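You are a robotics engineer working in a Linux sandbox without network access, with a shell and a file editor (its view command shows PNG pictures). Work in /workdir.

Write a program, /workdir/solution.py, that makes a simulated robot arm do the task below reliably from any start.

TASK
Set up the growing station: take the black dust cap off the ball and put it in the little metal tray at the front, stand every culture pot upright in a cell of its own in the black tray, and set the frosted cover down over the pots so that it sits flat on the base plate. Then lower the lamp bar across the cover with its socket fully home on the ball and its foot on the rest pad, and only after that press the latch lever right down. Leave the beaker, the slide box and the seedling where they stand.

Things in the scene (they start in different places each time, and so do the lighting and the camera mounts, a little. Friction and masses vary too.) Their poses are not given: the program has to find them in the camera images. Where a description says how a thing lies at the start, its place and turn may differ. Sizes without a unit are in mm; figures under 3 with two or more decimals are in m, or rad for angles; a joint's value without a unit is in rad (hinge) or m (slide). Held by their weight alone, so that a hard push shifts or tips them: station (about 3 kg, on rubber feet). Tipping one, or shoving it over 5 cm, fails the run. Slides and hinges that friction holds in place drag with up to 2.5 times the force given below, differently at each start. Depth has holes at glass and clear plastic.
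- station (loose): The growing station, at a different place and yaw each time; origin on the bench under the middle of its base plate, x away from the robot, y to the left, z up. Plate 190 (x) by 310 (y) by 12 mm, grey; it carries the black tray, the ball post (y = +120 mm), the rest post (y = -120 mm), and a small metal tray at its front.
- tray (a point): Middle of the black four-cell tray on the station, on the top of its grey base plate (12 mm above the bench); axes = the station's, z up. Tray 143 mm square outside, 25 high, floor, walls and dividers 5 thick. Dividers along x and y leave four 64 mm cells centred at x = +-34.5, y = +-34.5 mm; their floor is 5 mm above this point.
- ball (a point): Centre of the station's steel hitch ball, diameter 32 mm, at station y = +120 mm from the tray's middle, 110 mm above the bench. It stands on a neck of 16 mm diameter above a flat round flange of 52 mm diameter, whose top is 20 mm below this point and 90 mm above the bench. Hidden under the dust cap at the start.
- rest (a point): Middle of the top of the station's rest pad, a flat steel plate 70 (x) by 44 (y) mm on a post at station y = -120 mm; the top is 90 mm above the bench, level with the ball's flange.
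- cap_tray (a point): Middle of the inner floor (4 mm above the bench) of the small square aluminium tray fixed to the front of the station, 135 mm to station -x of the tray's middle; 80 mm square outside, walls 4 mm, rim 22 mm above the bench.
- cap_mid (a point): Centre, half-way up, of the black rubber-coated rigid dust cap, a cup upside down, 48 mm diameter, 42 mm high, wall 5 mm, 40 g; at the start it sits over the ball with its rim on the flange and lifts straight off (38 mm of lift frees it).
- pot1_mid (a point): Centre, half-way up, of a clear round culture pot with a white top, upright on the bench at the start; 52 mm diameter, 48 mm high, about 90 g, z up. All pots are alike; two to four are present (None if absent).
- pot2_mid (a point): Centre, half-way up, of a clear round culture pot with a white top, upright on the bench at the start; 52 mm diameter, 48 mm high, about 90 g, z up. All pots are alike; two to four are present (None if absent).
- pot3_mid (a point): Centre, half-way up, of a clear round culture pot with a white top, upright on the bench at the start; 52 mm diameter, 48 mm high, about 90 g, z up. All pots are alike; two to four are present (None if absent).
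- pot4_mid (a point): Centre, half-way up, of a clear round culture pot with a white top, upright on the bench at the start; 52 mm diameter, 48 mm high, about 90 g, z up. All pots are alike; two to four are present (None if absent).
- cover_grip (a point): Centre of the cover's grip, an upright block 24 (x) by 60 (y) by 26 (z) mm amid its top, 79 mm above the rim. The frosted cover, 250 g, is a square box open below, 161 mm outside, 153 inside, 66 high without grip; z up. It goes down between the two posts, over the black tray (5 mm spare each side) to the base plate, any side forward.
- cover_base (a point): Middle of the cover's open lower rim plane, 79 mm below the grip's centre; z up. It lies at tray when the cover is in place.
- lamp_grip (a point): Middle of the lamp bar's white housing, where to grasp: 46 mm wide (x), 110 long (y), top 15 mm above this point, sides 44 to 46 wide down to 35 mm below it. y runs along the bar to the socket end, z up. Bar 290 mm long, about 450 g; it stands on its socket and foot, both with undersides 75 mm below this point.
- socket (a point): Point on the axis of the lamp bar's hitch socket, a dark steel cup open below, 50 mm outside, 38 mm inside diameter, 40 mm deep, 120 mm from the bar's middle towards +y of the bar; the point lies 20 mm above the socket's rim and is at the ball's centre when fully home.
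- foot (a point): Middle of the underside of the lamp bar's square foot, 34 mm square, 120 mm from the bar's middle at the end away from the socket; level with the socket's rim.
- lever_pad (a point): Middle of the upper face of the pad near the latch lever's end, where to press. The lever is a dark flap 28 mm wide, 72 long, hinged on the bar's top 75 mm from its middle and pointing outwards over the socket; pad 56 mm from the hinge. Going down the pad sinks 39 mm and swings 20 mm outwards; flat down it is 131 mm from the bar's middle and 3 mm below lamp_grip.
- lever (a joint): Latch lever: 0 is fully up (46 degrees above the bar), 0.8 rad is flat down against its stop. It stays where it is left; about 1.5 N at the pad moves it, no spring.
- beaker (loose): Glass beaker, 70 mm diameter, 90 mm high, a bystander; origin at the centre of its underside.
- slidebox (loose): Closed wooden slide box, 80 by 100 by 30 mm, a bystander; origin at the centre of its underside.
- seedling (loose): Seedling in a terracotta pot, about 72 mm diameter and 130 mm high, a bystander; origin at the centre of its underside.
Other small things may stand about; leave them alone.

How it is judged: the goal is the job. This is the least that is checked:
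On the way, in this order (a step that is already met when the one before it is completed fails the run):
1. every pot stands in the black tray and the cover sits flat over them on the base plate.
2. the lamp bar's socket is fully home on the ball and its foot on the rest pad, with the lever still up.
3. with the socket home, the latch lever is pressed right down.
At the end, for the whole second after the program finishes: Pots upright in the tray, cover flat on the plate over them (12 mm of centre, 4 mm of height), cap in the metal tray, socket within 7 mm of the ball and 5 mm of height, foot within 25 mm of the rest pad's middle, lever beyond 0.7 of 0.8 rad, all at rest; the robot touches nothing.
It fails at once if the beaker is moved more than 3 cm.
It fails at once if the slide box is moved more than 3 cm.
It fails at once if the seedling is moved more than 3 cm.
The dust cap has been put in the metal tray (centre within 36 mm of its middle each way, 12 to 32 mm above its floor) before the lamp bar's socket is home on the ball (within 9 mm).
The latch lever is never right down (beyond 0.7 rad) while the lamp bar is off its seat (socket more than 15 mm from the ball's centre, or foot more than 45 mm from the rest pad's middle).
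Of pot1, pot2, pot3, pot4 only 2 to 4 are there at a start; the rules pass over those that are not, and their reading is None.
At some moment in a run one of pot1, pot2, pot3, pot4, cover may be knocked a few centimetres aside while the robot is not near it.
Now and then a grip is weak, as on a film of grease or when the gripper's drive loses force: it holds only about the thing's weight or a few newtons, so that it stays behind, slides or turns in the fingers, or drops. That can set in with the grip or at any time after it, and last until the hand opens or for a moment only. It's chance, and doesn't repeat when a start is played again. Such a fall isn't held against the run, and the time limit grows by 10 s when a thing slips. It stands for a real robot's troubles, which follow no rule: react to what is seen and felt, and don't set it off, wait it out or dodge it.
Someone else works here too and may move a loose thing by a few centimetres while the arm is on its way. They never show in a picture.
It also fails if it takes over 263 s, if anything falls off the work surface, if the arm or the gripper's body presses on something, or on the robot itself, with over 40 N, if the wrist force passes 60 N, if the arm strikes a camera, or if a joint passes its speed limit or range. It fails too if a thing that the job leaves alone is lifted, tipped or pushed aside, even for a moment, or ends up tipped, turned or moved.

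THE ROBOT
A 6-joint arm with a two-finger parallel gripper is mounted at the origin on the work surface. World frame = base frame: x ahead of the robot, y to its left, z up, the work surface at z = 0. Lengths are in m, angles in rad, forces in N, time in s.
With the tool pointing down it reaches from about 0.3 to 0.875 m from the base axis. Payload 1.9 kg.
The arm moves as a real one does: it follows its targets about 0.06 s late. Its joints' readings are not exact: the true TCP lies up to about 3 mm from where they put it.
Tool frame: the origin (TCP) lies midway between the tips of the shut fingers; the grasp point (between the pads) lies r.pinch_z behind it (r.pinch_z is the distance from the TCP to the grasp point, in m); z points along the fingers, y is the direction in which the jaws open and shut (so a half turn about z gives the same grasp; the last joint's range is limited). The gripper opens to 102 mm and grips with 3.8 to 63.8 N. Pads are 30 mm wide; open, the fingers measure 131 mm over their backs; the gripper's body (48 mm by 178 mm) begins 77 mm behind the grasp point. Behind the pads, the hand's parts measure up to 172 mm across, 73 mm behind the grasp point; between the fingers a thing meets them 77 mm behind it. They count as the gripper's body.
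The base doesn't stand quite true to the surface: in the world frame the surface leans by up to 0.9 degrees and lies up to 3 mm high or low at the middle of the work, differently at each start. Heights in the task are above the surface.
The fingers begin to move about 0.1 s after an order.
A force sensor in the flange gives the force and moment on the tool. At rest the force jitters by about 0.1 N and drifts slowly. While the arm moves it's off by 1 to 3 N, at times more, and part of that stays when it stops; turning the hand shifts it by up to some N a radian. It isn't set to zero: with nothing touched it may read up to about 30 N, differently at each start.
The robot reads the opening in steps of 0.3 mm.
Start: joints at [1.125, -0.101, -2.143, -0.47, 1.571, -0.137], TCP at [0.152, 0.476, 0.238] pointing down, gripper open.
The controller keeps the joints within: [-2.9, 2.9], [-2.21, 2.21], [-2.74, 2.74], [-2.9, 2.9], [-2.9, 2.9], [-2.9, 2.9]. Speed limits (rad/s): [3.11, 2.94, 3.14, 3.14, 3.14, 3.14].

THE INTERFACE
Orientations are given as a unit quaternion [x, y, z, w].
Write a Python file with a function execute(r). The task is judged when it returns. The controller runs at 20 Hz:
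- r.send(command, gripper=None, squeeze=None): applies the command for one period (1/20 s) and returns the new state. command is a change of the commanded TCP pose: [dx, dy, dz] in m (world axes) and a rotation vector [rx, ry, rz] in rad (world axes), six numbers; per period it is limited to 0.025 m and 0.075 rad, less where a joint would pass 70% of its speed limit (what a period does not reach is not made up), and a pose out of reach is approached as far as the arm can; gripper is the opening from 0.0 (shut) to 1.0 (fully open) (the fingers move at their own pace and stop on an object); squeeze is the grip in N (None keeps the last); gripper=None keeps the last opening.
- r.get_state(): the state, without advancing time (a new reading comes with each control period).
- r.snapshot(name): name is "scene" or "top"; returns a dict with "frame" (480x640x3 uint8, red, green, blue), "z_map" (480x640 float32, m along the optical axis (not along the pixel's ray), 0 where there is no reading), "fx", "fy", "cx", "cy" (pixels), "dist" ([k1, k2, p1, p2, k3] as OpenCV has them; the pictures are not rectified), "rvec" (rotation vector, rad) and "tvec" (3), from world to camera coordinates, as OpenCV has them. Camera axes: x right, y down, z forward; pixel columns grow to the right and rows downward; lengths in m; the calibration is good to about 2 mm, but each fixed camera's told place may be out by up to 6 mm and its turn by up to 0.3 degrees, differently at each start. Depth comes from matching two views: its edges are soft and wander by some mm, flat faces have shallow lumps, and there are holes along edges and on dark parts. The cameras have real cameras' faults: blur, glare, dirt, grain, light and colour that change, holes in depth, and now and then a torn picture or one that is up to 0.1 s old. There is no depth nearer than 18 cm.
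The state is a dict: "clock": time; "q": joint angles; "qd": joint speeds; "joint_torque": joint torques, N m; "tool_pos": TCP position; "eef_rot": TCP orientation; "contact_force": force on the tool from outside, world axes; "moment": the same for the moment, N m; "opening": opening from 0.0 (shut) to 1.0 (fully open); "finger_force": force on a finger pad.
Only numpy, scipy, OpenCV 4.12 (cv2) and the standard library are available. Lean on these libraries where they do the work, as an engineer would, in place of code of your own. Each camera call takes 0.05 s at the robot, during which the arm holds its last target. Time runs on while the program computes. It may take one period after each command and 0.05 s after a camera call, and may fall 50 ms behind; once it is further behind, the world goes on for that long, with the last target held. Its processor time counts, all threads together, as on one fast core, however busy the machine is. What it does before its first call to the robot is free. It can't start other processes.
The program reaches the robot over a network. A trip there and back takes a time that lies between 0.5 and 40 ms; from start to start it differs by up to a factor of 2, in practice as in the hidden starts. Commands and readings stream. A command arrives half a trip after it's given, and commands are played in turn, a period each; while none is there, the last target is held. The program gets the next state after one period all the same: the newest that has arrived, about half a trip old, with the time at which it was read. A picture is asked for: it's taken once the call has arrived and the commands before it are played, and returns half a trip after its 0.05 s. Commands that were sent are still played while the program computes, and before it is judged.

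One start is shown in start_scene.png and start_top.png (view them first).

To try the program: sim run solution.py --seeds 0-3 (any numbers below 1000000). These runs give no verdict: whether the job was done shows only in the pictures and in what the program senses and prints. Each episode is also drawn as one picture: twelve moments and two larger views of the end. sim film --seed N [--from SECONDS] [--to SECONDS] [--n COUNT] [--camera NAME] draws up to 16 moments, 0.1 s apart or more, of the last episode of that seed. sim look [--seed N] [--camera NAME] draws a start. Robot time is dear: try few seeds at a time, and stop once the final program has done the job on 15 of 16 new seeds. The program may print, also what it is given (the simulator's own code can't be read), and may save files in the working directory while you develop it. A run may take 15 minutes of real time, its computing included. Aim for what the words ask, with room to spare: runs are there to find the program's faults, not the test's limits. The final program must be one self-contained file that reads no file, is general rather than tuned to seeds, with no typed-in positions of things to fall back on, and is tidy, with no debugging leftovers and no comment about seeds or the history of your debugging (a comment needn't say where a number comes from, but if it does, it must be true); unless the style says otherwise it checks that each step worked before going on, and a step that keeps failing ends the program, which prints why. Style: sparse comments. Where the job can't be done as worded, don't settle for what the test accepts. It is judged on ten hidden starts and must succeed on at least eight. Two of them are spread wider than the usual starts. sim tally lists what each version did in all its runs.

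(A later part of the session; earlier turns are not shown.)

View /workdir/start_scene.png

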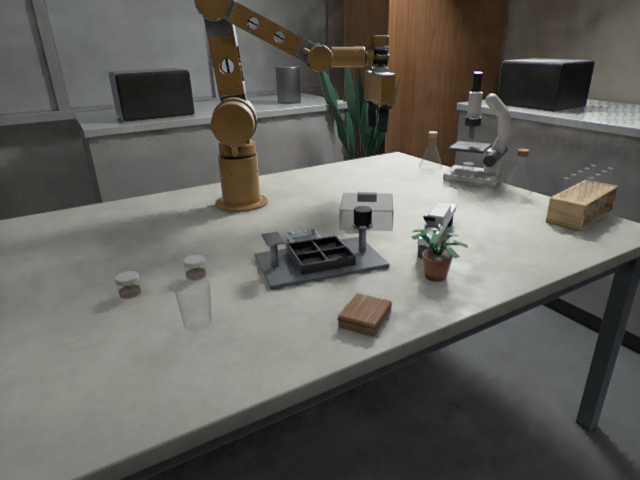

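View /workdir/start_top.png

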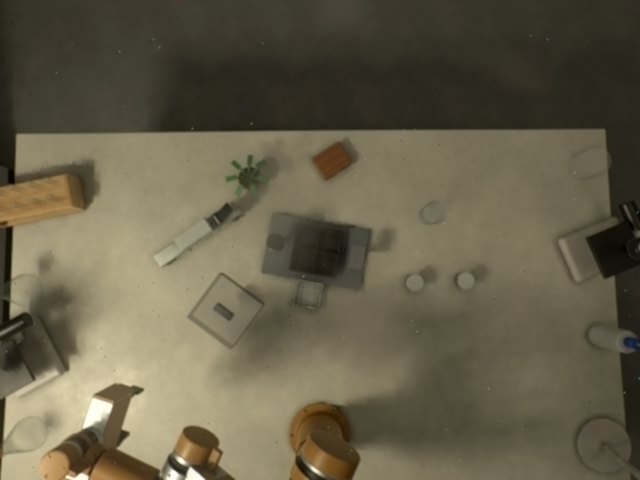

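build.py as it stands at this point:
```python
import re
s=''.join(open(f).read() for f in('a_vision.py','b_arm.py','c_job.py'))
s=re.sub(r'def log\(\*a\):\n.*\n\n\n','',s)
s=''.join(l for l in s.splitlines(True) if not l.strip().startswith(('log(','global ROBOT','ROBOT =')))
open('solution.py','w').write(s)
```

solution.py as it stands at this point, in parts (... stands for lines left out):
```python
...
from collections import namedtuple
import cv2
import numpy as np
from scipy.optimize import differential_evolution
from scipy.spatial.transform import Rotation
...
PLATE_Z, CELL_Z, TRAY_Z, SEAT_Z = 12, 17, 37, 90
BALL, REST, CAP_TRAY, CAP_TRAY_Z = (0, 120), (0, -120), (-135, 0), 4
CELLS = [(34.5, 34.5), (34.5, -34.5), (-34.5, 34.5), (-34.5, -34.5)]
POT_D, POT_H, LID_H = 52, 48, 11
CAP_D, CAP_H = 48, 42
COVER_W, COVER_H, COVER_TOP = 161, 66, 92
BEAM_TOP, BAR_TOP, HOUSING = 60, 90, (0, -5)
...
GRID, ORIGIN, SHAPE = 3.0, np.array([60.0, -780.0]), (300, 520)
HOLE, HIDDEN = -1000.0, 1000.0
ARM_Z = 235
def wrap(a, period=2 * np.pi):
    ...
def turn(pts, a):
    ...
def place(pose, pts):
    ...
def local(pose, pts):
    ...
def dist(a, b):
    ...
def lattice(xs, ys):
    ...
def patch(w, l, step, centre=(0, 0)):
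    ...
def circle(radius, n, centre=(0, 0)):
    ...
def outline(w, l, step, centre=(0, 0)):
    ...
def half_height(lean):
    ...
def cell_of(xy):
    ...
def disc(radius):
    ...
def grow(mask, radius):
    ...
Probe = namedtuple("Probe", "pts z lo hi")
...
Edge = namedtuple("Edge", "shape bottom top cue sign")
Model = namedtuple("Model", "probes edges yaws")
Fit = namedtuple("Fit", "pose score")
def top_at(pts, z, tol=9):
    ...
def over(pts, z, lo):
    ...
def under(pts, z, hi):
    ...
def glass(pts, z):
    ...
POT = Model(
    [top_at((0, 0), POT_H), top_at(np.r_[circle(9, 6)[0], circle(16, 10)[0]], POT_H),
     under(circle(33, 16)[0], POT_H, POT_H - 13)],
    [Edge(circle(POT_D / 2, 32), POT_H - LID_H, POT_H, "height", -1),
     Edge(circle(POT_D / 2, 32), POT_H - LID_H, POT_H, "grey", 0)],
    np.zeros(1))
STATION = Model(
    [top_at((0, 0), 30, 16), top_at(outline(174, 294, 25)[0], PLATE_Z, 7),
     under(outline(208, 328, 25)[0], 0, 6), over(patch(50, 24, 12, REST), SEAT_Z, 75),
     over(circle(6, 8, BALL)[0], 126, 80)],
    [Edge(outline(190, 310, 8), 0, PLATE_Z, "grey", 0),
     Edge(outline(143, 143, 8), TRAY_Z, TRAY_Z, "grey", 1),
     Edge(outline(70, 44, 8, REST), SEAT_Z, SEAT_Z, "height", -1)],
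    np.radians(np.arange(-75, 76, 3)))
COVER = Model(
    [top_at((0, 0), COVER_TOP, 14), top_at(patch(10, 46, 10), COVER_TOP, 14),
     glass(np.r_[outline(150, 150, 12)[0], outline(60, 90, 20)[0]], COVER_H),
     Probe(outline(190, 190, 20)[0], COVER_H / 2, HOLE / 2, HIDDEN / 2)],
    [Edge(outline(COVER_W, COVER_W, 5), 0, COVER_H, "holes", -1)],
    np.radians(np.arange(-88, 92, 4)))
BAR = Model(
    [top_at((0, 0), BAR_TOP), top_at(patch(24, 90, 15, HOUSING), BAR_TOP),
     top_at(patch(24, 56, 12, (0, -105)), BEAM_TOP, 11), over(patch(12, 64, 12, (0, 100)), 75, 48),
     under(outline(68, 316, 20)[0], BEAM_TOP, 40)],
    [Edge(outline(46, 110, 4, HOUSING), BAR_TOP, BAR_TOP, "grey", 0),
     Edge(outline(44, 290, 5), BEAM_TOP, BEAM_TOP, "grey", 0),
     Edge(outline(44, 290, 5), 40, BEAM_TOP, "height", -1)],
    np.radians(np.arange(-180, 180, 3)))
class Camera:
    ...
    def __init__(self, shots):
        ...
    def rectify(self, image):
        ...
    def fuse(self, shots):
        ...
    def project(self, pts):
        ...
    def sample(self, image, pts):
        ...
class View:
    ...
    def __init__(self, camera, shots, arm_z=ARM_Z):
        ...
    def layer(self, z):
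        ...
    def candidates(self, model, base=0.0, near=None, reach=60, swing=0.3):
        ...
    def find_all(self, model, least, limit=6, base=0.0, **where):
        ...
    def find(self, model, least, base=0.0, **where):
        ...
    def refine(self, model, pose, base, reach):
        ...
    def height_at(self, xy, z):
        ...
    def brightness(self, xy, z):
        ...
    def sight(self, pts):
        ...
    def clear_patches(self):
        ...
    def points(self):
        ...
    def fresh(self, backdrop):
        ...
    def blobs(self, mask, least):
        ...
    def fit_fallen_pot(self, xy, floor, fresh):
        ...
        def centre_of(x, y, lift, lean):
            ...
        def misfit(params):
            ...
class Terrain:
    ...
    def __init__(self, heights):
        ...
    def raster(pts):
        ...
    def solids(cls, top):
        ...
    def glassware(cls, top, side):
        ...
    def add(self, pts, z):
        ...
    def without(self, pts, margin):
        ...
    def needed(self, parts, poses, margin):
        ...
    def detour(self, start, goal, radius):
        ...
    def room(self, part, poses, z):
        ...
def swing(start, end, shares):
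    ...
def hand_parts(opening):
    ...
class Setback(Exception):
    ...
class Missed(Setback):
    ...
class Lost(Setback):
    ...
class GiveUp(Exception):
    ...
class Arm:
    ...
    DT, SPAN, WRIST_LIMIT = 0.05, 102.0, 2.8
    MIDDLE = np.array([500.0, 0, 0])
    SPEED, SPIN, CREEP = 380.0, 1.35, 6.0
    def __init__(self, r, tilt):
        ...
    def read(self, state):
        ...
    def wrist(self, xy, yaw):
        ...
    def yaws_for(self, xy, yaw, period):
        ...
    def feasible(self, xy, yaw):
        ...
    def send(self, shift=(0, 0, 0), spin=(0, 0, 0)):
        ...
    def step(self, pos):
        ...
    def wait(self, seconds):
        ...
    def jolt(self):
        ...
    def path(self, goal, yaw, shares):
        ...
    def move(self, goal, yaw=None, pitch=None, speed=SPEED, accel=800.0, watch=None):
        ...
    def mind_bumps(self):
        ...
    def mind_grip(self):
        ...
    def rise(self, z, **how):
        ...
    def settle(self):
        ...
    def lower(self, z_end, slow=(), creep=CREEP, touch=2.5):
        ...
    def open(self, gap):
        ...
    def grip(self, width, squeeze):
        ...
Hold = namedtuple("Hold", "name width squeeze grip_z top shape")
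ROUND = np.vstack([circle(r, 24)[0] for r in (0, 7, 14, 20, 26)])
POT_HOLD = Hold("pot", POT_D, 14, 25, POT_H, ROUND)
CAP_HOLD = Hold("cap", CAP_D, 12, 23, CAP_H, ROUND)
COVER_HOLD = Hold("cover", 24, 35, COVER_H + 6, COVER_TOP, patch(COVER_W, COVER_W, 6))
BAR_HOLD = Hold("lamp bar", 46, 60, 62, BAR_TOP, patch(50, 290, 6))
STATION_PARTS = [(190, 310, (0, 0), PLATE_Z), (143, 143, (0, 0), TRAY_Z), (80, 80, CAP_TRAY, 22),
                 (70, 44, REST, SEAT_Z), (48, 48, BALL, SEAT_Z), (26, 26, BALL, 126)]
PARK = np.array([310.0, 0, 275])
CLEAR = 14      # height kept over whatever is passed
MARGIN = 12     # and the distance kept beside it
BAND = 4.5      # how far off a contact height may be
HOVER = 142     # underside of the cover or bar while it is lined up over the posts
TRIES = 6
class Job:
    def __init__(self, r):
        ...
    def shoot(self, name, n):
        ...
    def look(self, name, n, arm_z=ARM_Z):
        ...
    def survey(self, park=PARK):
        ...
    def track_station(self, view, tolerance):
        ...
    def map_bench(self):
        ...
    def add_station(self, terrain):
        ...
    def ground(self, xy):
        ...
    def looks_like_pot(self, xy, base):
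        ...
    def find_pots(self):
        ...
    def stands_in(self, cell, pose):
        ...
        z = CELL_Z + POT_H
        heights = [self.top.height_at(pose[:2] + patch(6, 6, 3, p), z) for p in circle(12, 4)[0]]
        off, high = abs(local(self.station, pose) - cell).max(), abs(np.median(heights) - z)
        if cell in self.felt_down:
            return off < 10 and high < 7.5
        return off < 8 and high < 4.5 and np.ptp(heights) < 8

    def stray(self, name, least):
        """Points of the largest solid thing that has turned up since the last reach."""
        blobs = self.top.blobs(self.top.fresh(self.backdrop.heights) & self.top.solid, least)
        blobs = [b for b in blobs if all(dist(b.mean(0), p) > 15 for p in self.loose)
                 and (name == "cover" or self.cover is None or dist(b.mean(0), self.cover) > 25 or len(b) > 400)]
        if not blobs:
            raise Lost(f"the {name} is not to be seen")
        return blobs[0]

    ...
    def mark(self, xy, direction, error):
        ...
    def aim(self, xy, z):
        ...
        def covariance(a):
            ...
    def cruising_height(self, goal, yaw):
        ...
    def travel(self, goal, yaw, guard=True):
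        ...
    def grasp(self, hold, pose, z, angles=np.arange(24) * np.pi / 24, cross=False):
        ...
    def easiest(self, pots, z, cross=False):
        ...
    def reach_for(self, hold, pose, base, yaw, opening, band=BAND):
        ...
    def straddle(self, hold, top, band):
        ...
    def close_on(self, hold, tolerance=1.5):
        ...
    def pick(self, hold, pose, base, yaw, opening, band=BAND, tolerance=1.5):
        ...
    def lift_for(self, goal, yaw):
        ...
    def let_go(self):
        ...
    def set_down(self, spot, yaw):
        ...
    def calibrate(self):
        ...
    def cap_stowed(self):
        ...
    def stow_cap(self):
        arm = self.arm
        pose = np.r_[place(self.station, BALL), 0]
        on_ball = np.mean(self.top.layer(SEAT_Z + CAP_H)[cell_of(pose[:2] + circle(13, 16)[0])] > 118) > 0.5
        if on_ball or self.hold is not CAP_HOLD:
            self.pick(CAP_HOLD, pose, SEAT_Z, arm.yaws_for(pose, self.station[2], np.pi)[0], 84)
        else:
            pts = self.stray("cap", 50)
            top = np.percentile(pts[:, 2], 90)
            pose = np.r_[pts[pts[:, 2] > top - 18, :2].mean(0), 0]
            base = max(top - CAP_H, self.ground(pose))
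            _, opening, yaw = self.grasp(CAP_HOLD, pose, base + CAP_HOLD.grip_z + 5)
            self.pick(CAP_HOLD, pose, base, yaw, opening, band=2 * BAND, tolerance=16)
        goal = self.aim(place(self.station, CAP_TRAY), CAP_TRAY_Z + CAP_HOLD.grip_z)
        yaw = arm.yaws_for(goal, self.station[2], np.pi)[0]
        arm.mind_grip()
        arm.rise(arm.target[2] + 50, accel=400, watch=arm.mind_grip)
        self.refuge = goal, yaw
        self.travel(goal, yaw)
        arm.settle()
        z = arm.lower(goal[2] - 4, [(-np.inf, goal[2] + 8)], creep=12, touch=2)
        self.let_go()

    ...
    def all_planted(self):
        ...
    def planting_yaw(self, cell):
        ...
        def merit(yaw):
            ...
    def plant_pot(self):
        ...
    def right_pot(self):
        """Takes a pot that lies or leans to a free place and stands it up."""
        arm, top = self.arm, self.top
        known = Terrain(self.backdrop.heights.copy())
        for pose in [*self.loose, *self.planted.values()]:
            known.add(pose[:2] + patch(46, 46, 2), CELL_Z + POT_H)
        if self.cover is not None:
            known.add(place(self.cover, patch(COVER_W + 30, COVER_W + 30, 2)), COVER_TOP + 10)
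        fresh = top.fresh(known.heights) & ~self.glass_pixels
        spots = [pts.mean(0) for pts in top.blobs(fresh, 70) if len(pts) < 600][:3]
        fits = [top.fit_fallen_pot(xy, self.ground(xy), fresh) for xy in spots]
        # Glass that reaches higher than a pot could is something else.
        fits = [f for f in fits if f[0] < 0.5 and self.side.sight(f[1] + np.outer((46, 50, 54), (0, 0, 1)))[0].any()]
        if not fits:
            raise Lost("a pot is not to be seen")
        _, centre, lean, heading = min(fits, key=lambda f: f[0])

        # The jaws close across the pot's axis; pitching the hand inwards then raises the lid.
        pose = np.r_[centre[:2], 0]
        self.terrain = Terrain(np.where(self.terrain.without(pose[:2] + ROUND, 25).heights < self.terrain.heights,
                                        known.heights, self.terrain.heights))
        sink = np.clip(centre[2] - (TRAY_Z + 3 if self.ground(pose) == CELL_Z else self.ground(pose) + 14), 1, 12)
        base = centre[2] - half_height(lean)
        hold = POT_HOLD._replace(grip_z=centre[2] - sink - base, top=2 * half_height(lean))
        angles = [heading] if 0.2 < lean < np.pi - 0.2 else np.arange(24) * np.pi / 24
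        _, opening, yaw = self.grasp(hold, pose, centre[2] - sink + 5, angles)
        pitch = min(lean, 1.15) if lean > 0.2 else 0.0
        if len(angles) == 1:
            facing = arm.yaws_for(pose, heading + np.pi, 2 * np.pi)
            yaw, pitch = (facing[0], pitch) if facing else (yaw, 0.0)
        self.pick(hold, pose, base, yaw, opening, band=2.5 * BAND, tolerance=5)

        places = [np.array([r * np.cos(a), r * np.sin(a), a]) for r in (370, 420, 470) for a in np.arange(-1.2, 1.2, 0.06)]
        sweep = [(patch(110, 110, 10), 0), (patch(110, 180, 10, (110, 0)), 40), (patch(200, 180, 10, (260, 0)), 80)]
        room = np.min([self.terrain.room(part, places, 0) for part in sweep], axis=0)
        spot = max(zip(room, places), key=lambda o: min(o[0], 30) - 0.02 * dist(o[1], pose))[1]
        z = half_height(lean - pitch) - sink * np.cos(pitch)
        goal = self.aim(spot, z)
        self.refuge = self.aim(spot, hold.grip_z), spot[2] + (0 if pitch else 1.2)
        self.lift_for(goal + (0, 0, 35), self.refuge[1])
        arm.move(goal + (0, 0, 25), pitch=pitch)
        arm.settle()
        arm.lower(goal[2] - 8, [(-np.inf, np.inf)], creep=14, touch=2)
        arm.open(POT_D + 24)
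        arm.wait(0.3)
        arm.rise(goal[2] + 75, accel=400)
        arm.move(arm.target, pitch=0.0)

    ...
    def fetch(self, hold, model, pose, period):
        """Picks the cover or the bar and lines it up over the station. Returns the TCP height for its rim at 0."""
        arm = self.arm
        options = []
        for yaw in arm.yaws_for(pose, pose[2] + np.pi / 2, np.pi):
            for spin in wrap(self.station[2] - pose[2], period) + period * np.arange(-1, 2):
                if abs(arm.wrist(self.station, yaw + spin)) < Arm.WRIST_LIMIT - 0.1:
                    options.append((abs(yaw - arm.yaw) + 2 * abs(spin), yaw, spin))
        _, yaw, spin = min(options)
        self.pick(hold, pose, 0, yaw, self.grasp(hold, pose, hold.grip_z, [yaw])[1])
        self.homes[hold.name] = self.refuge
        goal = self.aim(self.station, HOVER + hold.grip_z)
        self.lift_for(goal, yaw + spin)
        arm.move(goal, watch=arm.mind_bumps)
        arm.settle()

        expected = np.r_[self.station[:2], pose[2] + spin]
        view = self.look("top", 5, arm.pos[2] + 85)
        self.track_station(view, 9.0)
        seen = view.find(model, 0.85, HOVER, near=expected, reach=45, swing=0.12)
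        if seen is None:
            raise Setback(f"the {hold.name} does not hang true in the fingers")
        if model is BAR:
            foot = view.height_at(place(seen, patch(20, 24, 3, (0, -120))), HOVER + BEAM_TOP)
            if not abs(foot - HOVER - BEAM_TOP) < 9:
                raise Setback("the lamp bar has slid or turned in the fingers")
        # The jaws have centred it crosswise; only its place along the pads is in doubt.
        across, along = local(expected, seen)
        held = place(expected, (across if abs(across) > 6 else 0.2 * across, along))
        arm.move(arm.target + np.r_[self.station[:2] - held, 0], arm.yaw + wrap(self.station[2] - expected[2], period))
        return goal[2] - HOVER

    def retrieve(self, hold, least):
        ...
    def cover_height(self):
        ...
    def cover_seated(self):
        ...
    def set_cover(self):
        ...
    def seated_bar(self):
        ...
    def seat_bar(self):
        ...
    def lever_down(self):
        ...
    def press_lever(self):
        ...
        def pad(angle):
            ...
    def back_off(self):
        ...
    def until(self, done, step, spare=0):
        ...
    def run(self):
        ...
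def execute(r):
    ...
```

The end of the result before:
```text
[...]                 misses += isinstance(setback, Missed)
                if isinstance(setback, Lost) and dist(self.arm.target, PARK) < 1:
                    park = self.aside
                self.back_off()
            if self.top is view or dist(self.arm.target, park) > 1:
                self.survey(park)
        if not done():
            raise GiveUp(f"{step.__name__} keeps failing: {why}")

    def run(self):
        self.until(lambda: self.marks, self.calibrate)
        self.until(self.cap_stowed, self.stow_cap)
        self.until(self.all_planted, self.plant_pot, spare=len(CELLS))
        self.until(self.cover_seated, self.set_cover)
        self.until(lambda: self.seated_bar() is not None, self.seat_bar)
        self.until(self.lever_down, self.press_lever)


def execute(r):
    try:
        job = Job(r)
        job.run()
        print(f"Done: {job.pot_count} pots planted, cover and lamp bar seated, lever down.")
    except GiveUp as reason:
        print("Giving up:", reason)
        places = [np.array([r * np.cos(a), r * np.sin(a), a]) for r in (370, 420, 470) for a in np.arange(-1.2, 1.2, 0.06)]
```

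```bash
cd /workdir; python3 - <<'E'
s=open('c_job.py').read()
s=s.replace("def stray(self, name, least):","def stray(self, name, least, ignore=()):")
s=s.replace('''        blobs = [b for b in blobs if all(dist(b.mean(0), p) > 15 for p in self.loose)
                 and (name == "cover" or self.cover is None or dist(b.mean(0), self.cover) > 25 or len(b) > 400)]
''','''        blobs = [b for b in blobs if all(p is None or dist(b.mean(0), p) > 25 for p in ignore)]
''').replace('self.stray("cap", 50)','self.stray("cap", 50, ignore=self.loose + [self.cover])')
s=s.replace('''        z = arm.lower(goal[2] - 4, [(-np.inf, goal[2] + 8)], creep=12, touch=2)
        log("cap down", z, goal[2])''','''        arm.lower(goal[2] - 4, [(-np.inf, goal[2] + 8)], creep=12, touch=2)''')
s=s.replace("places = [np.array([r * np.cos(a), r * np.sin(a), a]) for r in (370, 420, 470) for a in np.arange(-1.2, 1.2, 0.06)]","places = [np.r_[turn((r, 0), a), a] for r in (370, 420, 470) for a in np.arange(-1.2, 1.2, 0.06)]")
s=s.replace('''        z = half_height(lean - pitch) - sink * np.cos(pitch)
        goal = self.aim(spot, z)
''','''        goal = self.aim(spot, half_height(lean - pitch) - sink * np.cos(pitch))
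''')
s=s.replace('"""Picks the cover or the bar and lines it up over the station. Returns the TCP height for its rim at 0."""','"""Lines the cover or the bar up over the station; returns the TCP height that puts it at bench level."""')
open('c_job.py','w').write(s)
E
python3 build.py; python3 -c "import solution"; time sim run solution.py --seeds 100-105
```

```text
seed 100: ran (123.23 s, 1.14 s of it while the program computed)
  peaks (forces smoothed over 0.04 s; joint_speed as a share of its limit): {'wrist_N': 16.23, 'joint_speed': 0.58}; upsets: ['cover knocked at 7.6 s']
  printed:
    Done: 2 pots planted, cover and lamp bar seated, lever down.
seed 101: ran (143.58 s, 1.2 s of it while the program computed)
  peaks (forces smoothed over 0.04 s; joint_speed as a share of its limit): {'wrist_N': 21.53, 'joint_speed': 0.58}; upsets: ['pot1 knocked at 28.5 s']
  printed:
    Done: 3 pots planted, cover and lamp bar seated, lever down.
seed 102: ran (146.27 s, 1.15 s of it while the program computed)
  peaks (forces smoothed over 0.04 s; joint_speed as a share of its limit): {'wrist_N': 26.42, 'joint_speed': 0.61}; upsets: ['pot2 was moved 26 mm at 3.9 s', 'pot4 knocked at 20.6 s']
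  printed:
    22 s, calibrate: the pot did not stay where the fingers left it
    48 s, stow_cap: the grip is weak
    Done: 2 pots planted, cover and lamp bar seated, lever down.
seed 103: ran (143.38 s, 1.22 s of it while the program computed)
  peaks (forces smoothed over 0.04 s; joint_speed as a share of its limit): {'wrist_N': 16.04, 'joint_speed': 0.5}; upsets: ['pot2 was moved 18 mm at 4.2 s', 'pot4 knocked at 21.9 s']
  printed:
    14 s, calibrate: the fingers closed to 45 mm on the pot
    Done: 2 pots planted, cover and lamp bar seated, lever down.
seed 104: ran (144.87 s, 1.13 s of it while the program computed)
  peaks (forces smoothed over 0.04 s; joint_speed as a share of its limit): {'wrist_N': 17.62, 'joint_speed': 0.49}; upsets: ['pot1 knocked at 27.2 s']
  printed:
    Done: 3 pots planted, cover and lamp bar seated, lever down.
seed 105: ran (143.28 s, 1.17 s of it while the program computed)
  peaks (forces smoothed over 0.04 s; joint_speed as a share of its limit): {'wrist_N': 19.21, 'joint_speed': 0.46}; upsets: ['pot2 was moved 29 mm at 3.8 s', 'pot3 knocked at 27.3 s']
  printed:
    Done: 3 pots planted, cover and lamp bar seated, lever down.
seed 100 drawn, picture: /workdir/pics/film_49_100.png
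seed 101 drawn, picture: /workdir/pics/film_49_101.png
seed 102 drawn, picture: /workdir/pics/film_49_102.png
seed 103 drawn, picture: /workdir/pics/film_49_103.png
seed 104 drawn, picture: /workdir/pics/film_49_104.png
seed 105 drawn, picture: /workdir/pics/film_49_105.png
6 run

real	4m52.025s
user	0m0.032s
sys	0m0.004s
```

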